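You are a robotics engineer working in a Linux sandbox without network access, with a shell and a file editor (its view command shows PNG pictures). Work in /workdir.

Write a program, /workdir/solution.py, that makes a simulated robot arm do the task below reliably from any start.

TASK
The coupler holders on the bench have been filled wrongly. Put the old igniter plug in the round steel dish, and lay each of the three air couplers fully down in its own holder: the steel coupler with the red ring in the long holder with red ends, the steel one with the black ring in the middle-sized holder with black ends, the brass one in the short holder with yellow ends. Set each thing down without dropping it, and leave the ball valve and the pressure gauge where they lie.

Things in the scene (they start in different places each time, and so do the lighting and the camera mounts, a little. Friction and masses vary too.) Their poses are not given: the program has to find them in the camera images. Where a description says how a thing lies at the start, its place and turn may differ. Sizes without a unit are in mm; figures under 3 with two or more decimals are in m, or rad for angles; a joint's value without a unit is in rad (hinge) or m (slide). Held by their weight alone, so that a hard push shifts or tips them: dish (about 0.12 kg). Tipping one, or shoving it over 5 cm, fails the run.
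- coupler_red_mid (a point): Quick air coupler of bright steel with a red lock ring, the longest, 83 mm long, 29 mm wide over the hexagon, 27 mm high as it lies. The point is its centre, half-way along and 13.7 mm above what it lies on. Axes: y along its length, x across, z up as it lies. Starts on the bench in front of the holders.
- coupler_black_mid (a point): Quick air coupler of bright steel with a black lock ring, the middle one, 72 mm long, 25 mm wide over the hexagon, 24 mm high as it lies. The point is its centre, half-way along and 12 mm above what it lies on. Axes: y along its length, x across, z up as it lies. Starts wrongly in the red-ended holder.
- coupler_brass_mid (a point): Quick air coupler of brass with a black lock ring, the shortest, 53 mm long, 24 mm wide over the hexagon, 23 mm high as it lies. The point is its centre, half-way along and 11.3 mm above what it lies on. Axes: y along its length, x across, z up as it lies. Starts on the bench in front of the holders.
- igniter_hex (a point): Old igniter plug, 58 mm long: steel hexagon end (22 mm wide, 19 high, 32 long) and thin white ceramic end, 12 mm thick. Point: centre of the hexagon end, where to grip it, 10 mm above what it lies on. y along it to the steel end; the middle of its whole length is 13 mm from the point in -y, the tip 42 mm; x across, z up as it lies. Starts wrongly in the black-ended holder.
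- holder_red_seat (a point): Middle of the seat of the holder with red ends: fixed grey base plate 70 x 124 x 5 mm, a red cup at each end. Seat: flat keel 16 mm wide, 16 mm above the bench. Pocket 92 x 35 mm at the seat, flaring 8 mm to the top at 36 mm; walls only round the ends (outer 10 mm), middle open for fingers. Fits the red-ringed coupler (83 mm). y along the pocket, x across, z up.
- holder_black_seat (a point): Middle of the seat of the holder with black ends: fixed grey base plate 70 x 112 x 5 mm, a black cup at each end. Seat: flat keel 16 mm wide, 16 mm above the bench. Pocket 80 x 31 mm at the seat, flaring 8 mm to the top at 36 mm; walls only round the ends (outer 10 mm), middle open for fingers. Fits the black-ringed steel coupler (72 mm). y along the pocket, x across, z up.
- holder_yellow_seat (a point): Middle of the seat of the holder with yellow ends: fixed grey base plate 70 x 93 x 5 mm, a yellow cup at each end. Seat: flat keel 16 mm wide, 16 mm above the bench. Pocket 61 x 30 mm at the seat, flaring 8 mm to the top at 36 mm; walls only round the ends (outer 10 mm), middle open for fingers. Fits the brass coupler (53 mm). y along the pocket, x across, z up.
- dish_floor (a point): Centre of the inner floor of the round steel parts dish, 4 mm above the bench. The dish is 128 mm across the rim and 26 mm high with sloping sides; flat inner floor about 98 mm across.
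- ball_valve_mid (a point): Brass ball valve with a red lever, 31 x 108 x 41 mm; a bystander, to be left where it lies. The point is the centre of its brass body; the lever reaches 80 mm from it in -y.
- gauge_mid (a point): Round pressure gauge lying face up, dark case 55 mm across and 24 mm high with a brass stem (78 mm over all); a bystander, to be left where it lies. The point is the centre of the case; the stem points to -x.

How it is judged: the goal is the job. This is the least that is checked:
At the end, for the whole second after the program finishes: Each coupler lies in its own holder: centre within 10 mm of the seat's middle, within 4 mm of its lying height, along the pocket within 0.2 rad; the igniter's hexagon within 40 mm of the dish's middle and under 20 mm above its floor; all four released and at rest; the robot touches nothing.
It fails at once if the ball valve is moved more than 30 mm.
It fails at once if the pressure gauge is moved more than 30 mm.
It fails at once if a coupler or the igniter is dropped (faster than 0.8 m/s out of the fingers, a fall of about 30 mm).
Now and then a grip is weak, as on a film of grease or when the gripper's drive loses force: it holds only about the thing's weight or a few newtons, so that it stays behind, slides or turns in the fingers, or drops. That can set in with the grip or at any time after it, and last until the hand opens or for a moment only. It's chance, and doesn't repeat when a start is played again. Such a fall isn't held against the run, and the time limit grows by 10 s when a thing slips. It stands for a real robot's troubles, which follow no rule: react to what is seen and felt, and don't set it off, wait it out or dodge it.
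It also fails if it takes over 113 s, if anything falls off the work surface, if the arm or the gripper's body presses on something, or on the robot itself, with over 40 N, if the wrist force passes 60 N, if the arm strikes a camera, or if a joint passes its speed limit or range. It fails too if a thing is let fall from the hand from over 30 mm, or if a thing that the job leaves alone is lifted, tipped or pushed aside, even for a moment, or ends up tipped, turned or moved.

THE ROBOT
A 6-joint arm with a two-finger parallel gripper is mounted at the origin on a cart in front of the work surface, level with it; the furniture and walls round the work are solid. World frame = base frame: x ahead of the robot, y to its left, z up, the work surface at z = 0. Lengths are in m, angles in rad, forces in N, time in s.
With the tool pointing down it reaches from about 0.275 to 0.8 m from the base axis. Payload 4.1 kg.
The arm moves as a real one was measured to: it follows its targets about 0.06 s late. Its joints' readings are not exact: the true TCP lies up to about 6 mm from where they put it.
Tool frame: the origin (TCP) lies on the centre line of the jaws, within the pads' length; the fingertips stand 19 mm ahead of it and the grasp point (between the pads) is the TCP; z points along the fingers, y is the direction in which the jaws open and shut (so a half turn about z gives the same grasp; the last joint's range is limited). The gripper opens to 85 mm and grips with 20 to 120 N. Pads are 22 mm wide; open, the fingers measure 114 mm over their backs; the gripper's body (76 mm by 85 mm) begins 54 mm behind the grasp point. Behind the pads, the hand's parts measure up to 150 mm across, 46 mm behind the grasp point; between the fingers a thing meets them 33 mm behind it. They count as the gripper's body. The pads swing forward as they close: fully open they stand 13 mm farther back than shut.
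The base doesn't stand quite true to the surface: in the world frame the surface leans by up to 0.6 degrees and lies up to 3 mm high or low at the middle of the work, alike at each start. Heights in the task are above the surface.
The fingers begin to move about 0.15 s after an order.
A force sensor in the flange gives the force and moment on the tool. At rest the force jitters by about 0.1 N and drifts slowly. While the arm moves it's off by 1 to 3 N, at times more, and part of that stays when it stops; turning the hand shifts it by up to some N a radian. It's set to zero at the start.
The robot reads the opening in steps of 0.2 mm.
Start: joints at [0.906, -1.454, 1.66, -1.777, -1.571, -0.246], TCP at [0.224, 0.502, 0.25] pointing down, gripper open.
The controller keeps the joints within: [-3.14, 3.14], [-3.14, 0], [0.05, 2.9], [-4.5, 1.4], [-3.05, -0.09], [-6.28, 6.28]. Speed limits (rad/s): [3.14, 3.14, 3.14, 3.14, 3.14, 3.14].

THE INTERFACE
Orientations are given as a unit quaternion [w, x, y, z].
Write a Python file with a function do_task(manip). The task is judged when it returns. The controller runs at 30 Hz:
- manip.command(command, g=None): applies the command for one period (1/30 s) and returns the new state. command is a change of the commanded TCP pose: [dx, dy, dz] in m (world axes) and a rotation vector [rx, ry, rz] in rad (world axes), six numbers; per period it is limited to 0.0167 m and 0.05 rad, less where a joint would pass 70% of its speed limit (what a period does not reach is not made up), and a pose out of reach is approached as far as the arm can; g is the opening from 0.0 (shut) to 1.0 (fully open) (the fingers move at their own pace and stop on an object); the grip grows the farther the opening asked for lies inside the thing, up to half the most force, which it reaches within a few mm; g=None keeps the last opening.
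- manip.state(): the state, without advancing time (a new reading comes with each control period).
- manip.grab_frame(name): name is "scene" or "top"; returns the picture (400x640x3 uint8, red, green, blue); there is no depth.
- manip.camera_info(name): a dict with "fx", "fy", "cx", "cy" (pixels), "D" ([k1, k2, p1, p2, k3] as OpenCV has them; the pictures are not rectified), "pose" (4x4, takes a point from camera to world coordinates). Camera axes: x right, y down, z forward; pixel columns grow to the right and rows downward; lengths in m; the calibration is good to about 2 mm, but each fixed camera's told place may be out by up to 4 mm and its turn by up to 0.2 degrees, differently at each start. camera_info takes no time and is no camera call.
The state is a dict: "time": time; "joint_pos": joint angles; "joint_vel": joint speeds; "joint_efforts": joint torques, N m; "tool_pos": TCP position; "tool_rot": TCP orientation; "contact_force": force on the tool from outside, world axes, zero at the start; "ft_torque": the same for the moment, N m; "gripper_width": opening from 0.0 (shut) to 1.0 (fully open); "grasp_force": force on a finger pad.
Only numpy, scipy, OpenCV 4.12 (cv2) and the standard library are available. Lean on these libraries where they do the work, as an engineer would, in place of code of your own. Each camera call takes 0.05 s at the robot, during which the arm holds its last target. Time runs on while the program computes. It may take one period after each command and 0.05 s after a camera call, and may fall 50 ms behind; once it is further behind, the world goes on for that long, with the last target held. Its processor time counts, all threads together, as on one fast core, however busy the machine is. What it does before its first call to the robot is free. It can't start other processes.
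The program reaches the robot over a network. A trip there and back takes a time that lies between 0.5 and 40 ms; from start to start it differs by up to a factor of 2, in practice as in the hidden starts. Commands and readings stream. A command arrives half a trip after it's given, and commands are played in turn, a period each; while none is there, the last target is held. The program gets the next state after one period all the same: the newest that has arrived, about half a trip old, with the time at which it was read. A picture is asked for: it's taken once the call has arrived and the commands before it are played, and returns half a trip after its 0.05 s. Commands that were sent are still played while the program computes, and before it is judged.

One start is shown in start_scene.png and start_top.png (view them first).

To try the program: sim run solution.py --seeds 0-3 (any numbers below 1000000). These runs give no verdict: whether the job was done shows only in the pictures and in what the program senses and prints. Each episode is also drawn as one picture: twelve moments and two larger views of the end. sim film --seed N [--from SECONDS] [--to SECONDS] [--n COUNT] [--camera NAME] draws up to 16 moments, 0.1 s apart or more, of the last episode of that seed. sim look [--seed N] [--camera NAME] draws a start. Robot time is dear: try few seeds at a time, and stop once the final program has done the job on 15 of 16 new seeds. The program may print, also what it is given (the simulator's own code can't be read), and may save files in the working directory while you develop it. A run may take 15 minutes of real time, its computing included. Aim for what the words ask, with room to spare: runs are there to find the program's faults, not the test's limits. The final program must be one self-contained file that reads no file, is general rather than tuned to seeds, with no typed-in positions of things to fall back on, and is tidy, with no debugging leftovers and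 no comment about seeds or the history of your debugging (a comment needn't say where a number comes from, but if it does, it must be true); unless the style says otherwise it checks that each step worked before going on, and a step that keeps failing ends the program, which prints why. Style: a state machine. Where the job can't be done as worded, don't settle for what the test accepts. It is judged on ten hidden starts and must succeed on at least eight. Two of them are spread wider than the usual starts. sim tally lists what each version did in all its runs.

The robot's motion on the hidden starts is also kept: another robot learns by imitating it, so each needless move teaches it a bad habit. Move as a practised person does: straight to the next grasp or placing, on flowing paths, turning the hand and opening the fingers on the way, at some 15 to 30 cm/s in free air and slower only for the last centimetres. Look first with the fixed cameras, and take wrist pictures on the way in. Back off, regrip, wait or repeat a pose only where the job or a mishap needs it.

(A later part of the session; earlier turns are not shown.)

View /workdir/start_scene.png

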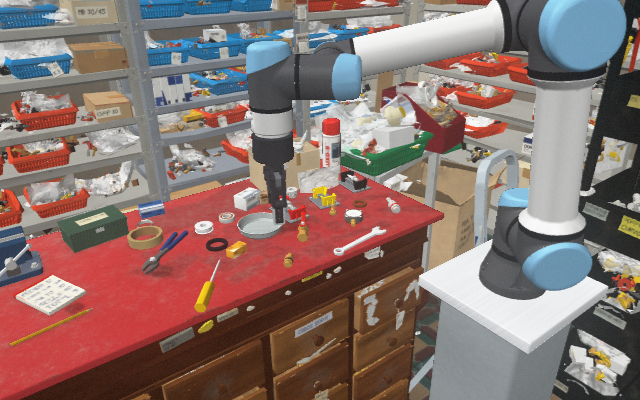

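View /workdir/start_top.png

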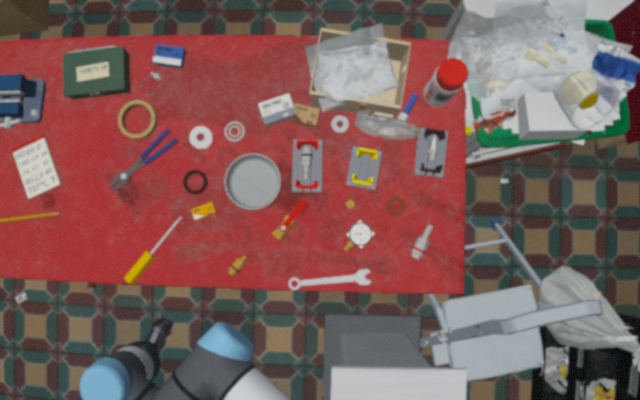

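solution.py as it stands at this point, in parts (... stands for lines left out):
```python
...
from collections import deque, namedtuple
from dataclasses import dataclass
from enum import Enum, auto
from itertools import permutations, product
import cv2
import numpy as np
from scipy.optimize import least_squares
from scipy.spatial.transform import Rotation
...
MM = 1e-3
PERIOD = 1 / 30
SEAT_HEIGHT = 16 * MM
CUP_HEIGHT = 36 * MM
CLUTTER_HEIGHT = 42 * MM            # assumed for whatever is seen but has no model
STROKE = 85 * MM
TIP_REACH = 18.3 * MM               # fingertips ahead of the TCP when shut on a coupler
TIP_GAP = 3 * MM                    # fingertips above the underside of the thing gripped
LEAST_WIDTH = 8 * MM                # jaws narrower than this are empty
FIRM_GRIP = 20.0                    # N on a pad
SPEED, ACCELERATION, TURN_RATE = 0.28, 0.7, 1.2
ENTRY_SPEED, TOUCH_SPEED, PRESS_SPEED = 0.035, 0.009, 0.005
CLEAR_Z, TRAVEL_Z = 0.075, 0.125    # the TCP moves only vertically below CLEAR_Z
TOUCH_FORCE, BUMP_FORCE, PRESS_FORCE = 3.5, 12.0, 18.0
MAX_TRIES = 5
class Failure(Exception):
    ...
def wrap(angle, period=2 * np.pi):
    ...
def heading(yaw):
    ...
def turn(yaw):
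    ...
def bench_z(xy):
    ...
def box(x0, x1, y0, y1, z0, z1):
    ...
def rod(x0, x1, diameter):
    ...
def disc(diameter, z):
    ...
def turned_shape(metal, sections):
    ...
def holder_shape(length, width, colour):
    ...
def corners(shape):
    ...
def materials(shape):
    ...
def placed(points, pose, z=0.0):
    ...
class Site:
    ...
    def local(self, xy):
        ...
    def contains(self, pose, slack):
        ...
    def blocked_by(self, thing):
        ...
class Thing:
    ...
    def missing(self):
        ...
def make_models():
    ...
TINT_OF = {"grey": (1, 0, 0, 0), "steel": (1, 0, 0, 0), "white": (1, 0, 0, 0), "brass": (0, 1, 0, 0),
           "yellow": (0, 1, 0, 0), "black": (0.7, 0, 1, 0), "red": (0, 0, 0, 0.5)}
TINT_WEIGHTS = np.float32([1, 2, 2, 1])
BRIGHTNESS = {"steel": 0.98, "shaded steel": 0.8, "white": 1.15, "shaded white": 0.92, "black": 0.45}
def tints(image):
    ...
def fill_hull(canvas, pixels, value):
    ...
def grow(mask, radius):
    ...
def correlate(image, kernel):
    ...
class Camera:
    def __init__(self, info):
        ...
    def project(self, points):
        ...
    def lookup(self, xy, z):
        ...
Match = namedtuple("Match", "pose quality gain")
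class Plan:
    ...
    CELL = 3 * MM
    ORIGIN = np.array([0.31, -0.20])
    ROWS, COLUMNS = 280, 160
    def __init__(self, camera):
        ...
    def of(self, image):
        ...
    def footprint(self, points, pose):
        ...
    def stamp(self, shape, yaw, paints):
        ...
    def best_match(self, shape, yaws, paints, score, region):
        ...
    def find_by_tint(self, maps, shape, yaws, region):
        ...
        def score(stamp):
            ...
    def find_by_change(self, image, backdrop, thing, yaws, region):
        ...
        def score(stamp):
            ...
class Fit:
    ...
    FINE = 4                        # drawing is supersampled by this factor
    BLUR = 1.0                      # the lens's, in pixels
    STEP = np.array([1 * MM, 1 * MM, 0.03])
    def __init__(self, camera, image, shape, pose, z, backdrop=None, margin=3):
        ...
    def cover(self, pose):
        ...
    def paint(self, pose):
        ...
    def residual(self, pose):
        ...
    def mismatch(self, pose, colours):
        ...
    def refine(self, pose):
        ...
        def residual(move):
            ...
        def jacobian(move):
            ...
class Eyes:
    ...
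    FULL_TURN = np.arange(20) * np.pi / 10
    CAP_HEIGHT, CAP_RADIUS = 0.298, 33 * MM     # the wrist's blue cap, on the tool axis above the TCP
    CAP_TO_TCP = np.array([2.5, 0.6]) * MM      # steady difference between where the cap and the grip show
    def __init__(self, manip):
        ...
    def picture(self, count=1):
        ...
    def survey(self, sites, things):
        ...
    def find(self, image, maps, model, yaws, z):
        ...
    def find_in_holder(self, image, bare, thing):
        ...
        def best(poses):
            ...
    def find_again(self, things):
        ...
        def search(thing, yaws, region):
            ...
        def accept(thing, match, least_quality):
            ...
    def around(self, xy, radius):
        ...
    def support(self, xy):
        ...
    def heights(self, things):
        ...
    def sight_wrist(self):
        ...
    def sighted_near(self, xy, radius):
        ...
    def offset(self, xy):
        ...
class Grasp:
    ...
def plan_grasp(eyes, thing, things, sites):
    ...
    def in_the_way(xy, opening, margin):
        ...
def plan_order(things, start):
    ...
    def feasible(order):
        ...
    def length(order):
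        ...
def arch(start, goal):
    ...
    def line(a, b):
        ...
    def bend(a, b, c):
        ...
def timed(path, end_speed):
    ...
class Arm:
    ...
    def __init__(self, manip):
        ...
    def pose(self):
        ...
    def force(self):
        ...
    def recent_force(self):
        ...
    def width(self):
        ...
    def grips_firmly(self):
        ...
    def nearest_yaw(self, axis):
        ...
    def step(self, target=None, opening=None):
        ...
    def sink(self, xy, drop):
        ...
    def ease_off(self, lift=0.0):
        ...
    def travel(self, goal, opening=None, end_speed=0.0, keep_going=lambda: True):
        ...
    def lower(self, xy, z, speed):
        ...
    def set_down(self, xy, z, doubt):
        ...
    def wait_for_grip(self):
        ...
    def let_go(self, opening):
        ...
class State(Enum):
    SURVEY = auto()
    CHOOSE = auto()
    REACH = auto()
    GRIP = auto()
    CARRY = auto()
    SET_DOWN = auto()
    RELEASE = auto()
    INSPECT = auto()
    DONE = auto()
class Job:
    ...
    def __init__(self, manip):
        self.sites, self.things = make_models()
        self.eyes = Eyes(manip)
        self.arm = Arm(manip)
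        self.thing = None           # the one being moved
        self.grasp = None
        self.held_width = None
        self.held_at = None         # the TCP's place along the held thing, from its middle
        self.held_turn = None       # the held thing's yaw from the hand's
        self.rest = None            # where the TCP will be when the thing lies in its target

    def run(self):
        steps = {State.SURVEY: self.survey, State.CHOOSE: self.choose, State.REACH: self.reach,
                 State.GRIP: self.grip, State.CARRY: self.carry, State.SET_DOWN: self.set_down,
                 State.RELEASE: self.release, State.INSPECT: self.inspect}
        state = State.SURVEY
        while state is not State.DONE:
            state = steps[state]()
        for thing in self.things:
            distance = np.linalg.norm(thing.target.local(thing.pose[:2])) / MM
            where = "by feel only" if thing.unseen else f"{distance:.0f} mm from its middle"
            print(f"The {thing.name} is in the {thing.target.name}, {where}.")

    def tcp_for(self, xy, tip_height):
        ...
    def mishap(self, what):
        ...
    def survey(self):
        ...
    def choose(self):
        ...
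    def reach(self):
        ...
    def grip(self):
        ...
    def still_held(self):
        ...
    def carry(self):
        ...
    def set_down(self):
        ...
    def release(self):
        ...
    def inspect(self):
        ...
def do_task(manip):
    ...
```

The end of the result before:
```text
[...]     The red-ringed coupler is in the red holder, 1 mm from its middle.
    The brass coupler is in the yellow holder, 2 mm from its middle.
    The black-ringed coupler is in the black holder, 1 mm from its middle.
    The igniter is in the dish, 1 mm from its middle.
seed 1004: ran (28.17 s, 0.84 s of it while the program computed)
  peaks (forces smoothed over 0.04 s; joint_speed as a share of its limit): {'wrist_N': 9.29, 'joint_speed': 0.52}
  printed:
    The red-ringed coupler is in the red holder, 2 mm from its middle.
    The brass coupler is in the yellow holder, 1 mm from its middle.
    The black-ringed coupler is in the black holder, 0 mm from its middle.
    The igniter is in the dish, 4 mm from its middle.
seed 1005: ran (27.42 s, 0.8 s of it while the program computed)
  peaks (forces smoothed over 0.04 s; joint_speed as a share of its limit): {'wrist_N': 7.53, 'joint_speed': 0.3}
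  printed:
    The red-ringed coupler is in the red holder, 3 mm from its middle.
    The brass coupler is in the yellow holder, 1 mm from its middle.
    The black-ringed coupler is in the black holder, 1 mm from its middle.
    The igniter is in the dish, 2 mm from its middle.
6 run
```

```bash
cd /workdir; sim run solution.py --seeds 1006-1015 | grep -v drawn | sed 's/ from its middle//'; sim tally; python3 - <<'E'
import cv2,glob,numpy as np
ims=[]
for s in range(1000,1016):
    f=glob.glob(f'pics/film_*_{s}.png')
    if not f: print('no film',s); continue
    im=cv2.resize(cv2.imread(f[0])[770:990,150:470],None,fx=2,fy=2,interpolation=cv2.INTER_CUBIC); cv2.putText(im,str(s),(5,25),0,.8,(255,255,255),2); ims.append(im)
ims+=[ims[0]*0]*(18-len(ims))
for k in(0,1): cv2.imwrite(f'pics/end{k}.png',np.vstack([np.hstack(ims[k*9+i*3:k*9+i*3+3]) for i in range(3)]))
E
```

View /workdir/pics/end0.png

View /workdir/pics/end1.png

```text
seed 1006: ran (30.92 s, 0.83 s of it while the program computed)
  peaks (forces smoothed over 0.04 s; joint_speed as a share of its limit): {'wrist_N': 9.27, 'joint_speed': 0.35}
  printed:
    The red-ringed coupler is in the red holder, 0 mm.
    The brass coupler is in the yellow holder, 2 mm.
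    The black-ringed coupler is in the black holder, 1 mm.
    The igniter is in the dish, 5 mm.
seed 1007: ran (28.0 s, 0.88 s of it while the program computed)
  peaks (forces smoothed over 0.04 s; joint_speed as a share of its limit): {'wrist_N': 9.08, 'joint_speed': 0.26}
  printed:
    The red-ringed coupler is in the red holder, 1 mm.
    The brass coupler is in the yellow holder, 3 mm.
    The black-ringed coupler is in the black holder, 2 mm.
    The igniter is in the dish, 2 mm.
seed 1008: ran (27.75 s, 0.95 s of it while the program computed)
  peaks (forces smoothed over 0.04 s; joint_speed as a share of its limit): {'wrist_N': 9.15, 'joint_speed': 0.48}
  printed:
    The red-ringed coupler is in the red holder, 1 mm.
    The brass coupler is in the yellow holder, 1 mm.
    The black-ringed coupler is in the black holder, 1 mm.
    The igniter is in the dish, 11 mm.
seed 1009: ran (26.97 s, 0.91 s of it while the program computed)
  peaks (forces smoothed over 0.04 s; joint_speed as a share of its limit): {'wrist_N': 12.75, 'joint_speed': 0.27}
  printed:
    The red-ringed coupler is in the red holder, 1 mm.
    The brass coupler is in the yellow holder, 3 mm.
    The black-ringed coupler is in the black holder, 1 mm.
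    The igniter is in the dish, 11 mm.
seed 1010: ran (27.95 s, 0.82 s of it while the program computed)
  peaks (forces smoothed over 0.04 s; joint_speed as a share of its limit): {'wrist_N': 9.13, 'joint_speed': 0.29}
  printed:
    The red-ringed coupler is in the red holder, 3 mm.
    The brass coupler is in the yellow holder, 2 mm.
    The black-ringed coupler is in the black holder, 2 mm.
    The igniter is in the dish, 4 mm.
seed 1011: ran (29.8 s, 0.84 s of it while the program computed)
  peaks (forces smoothed over 0.04 s; joint_speed as a share of its limit): {'wrist_N': 7.2, 'joint_speed': 0.36}
  printed:
    10.8 s, igniter: slipping in the fingers
    The red-ringed coupler is in the red holder, 1 mm.
    The brass coupler is in the yellow holder, 2 mm.
    The black-ringed coupler is in the black holder, 1 mm.
    The igniter is in the dish, 3 mm.
seed 1012: ran (29.11 s, 0.92 s of it while the program computed)
  peaks (forces smoothed over 0.04 s; joint_speed as a share of its limit): {'wrist_N': 9.24, 'joint_speed': 0.48}
  printed:
    10.3 s, igniter: slipping in the fingers
    The red-ringed coupler is in the red holder, 2 mm.
    The brass coupler is in the yellow holder, 2 mm.
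    The black-ringed coupler is in the black holder, 1 mm.
    The igniter is in the dish, 7 mm.
seed 1013: ran (27.4 s, 0.97 s of it while the program computed)
  peaks (forces smoothed over 0.04 s; joint_speed as a share of its limit): {'wrist_N': 7.57, 'joint_speed': 0.45}
  printed:
    The red-ringed coupler is in the red holder, 3 mm.
    The brass coupler is in the yellow holder, 4 mm.
    The black-ringed coupler is in the black holder, 1 mm.
    The igniter is in the dish, 4 mm.
seed 1014: ran (27.47 s, 0.97 s of it while the program computed)
  peaks (forces smoothed over 0.04 s; joint_speed as a share of its limit): {'wrist_N': 8.4, 'joint_speed': 0.31}
  printed:
    The red-ringed coupler is in the red holder, 1 mm.
    The brass coupler is in the yellow holder, 3 mm.
    The black-ringed coupler is in the black holder, 0 mm.
    The igniter is in the dish, 8 mm.
seed 1015: ran (28.53 s, 1.0 s of it while the program computed)
  peaks (forces smoothed over 0.04 s; joint_speed as a share of its limit): {'wrist_N': 7.61, 'joint_speed': 0.54}
  printed:
    The red-ringed coupler is in the red holder, 1 mm.
    The brass coupler is in the yellow holder, 2 mm.
    The black-ringed coupler is in the black holder, 1 mm.
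    The igniter is in the dish, 14 mm.
10 run
version 1, cap.py: 2 runs, on seeds 0-1; peak wrist force 0 N, highest fall 0 mm, largest shift of a thing to be left alone 0 mm
version 2, e1.py: 1 runs, on seeds 6; peak wrist force 38 N, highest fall 0 mm, largest shift of a thing to be left alone 0 mm
version 3, e1.py: 4 runs, on seeds 17,21,24,31; peak wrist force 24 N, highest fall 0 mm, largest shift of a thing to be left alone 0 mm
version 4, dev.py: 3 runs, on seeds 0,9,23; peak wrist force 16 N, highest fall 0 mm, largest shift of a thing to be left alone 0 mm
version 5, dev.py: 4 runs, on seeds 3,23,32,107; peak wrist force 9 N, highest fall 0 mm, largest shift of a thing to be left alone 0 mm
version 6, devA.py: 1 runs, on seeds 4; peak wrist force 10 N, highest fall 0 mm, largest shift of a thing to be left alone 0 mm
version 7, devB.py: 1 runs, on seeds 5; peak wrist force 9 N, highest fall 71 mm, largest shift of a thing to be left alone 3 mm
version 8, devC.py: 1 runs, on seeds 8; peak wrist force 17 N, highest fall 2 mm, largest shift of a thing to be left alone 0 mm
version 9, solution.py as it stands: 16 runs, on seeds 1000-1015; peak wrist force 13 N, highest fall 0 mm, largest shift of a thing to be left alone 0 mm
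```

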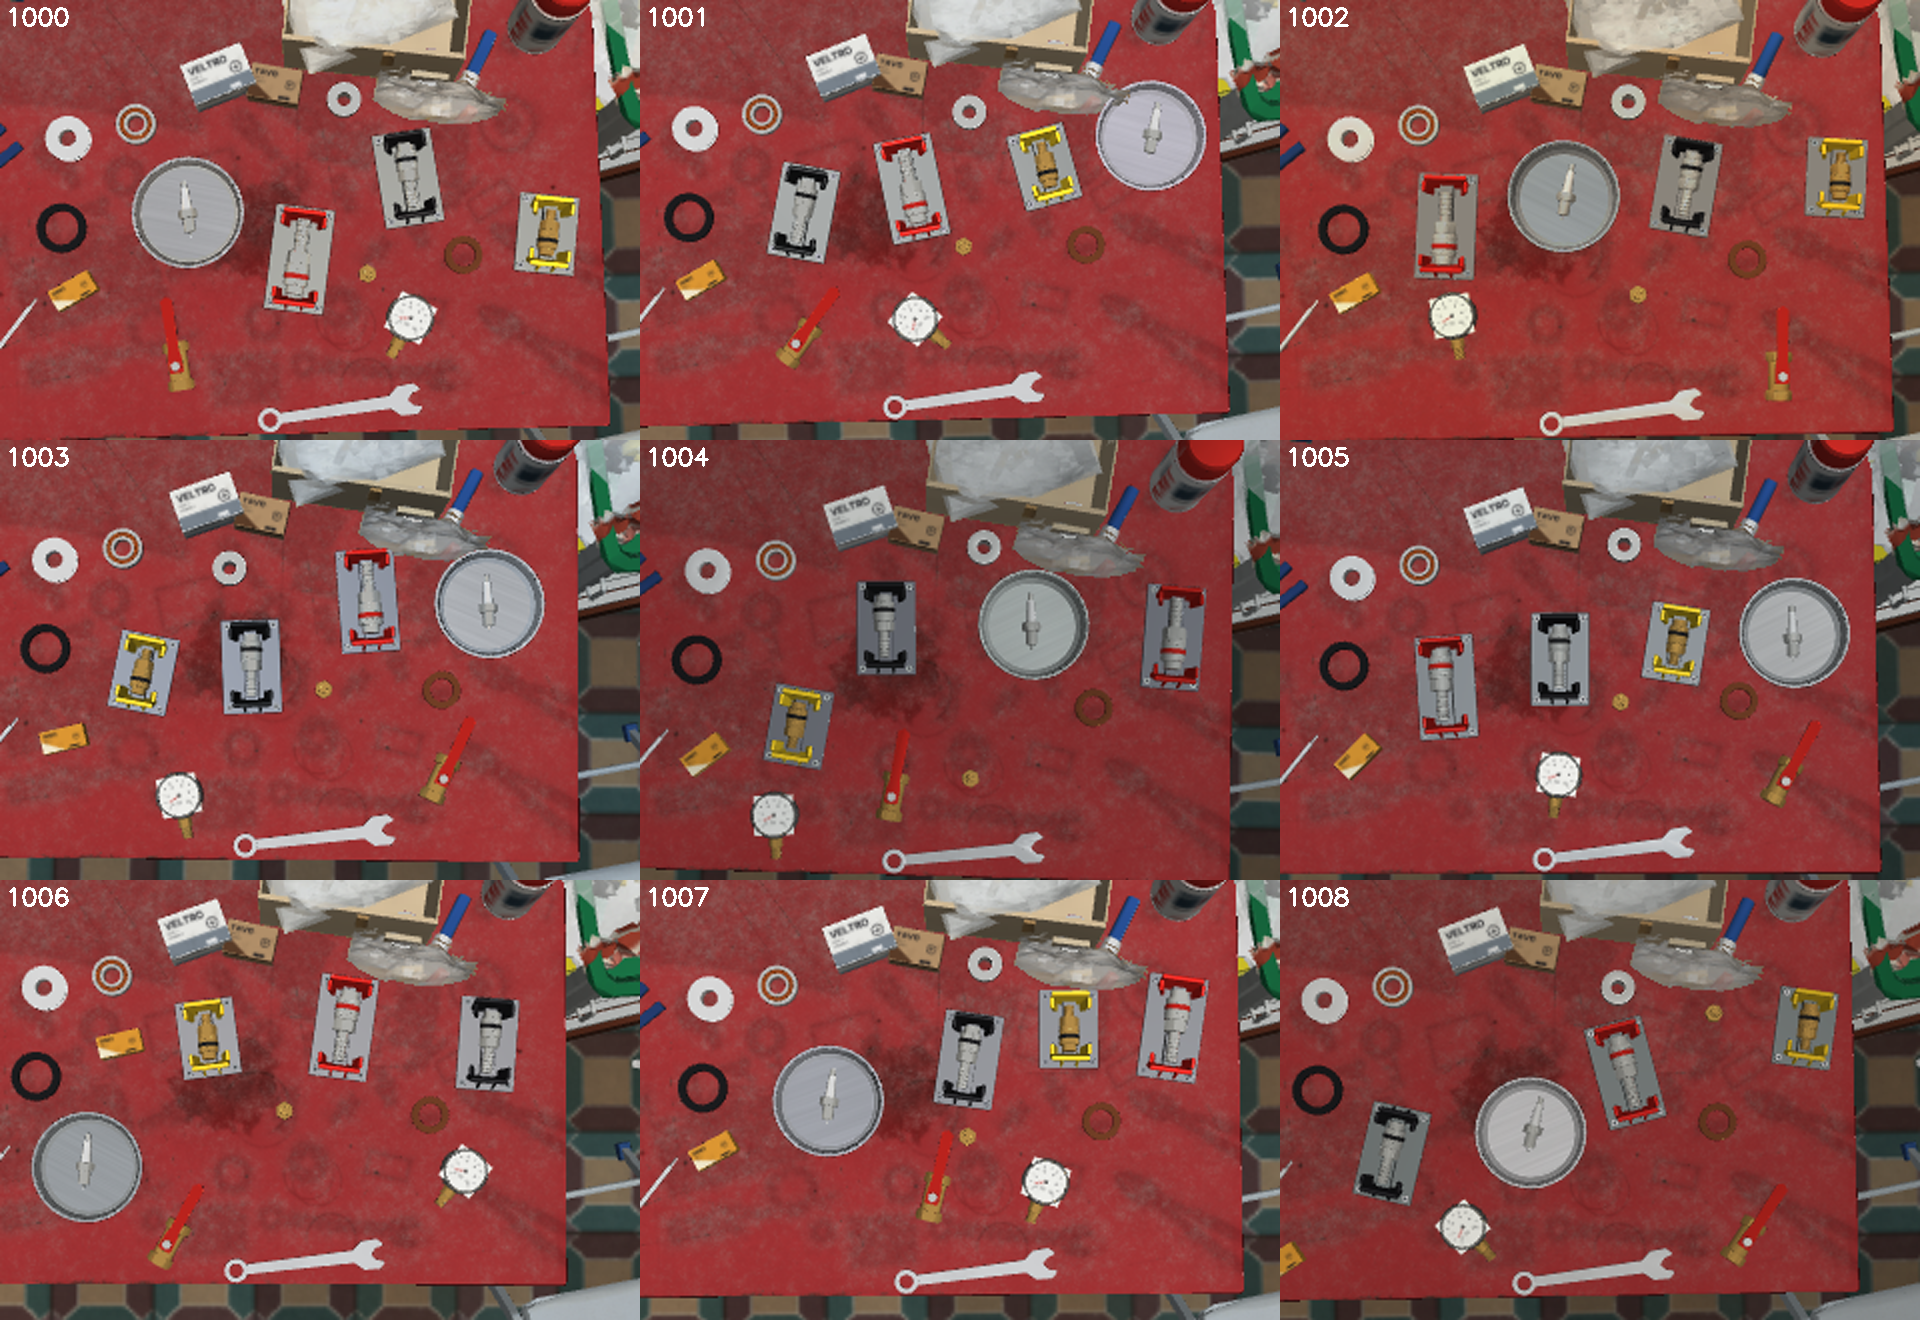

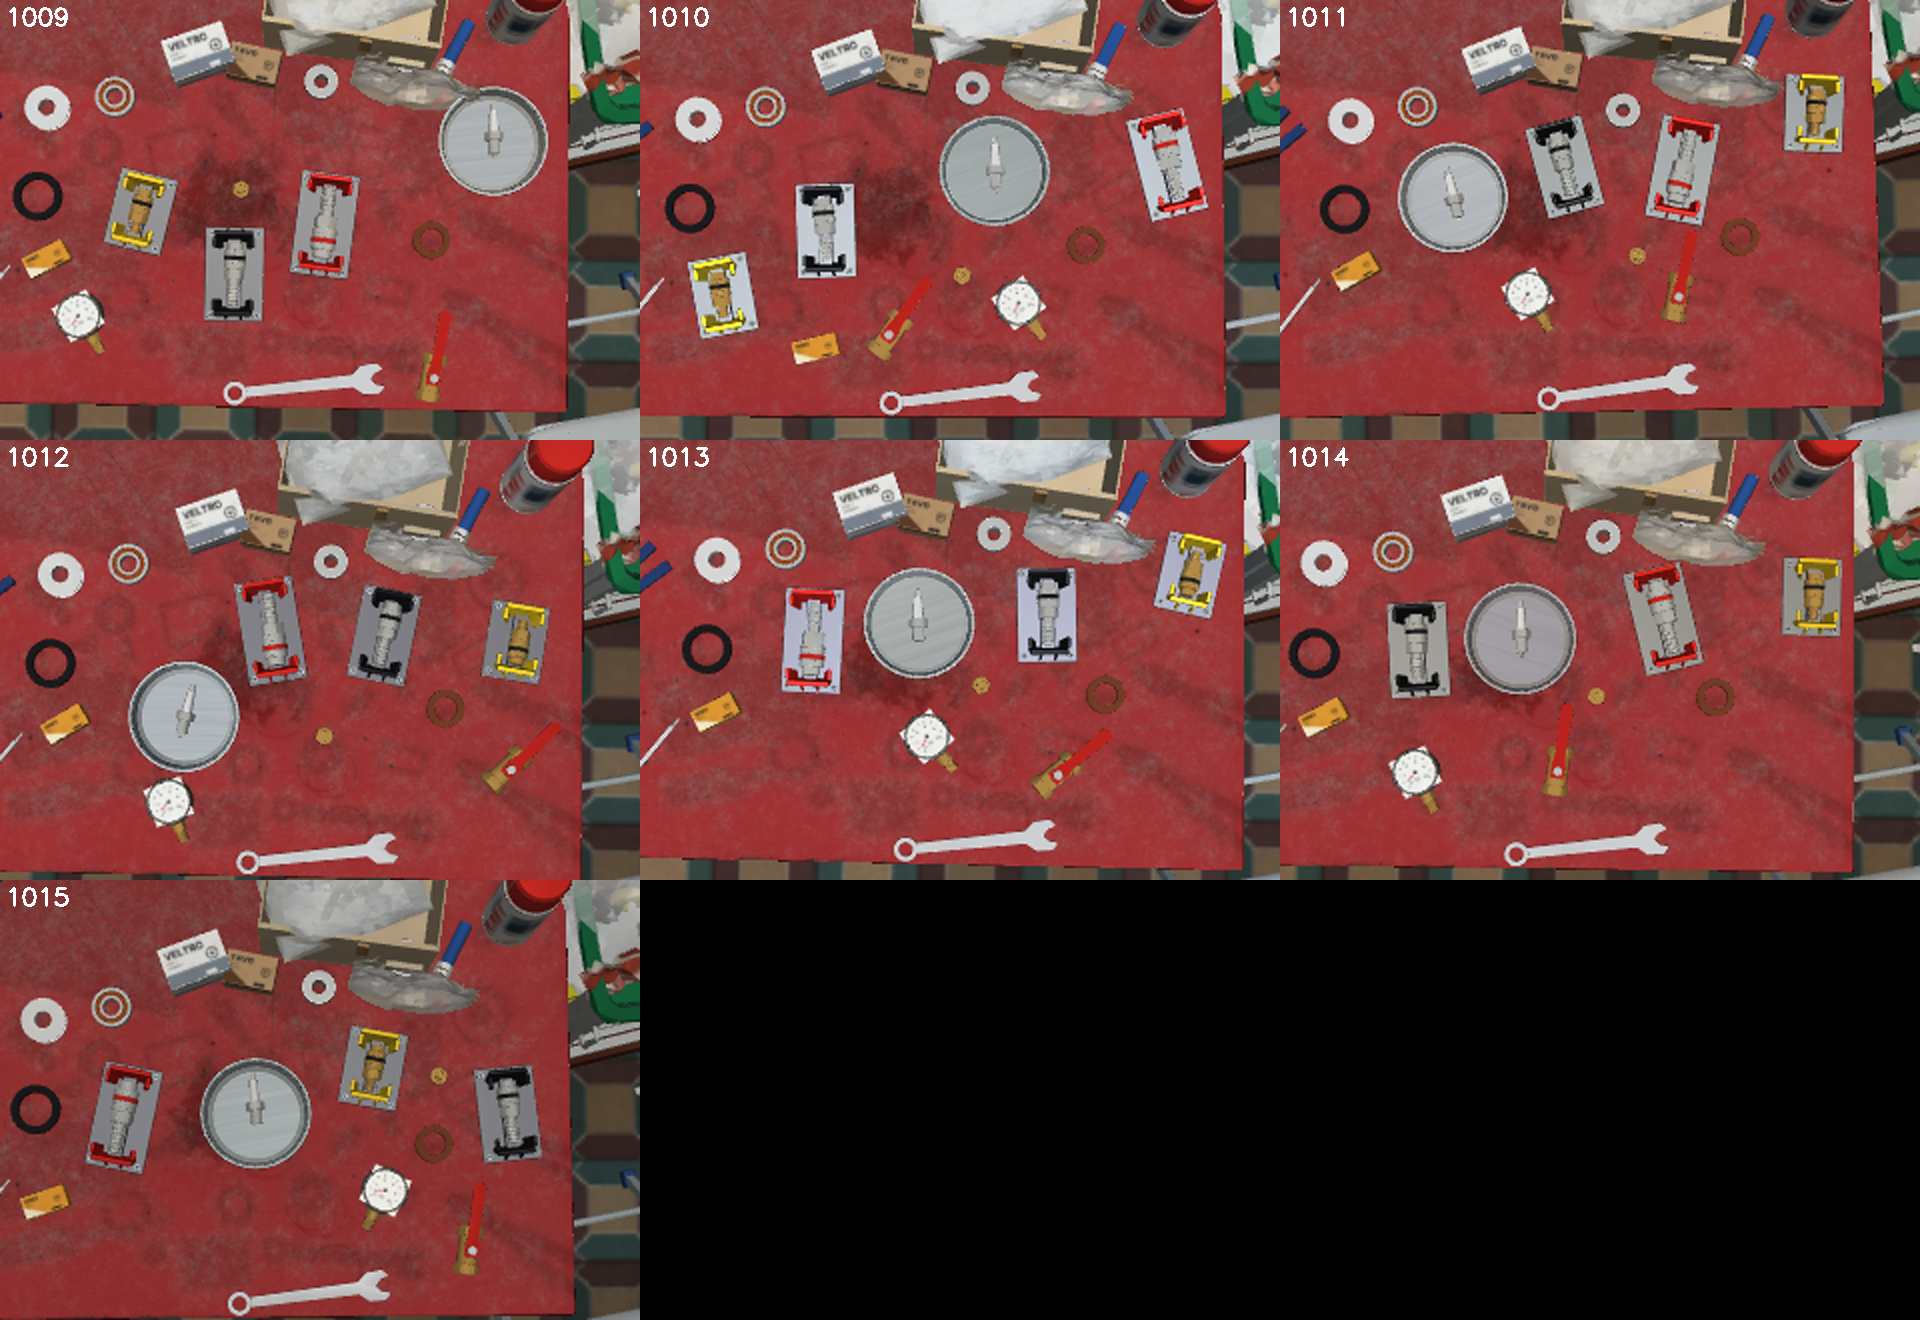

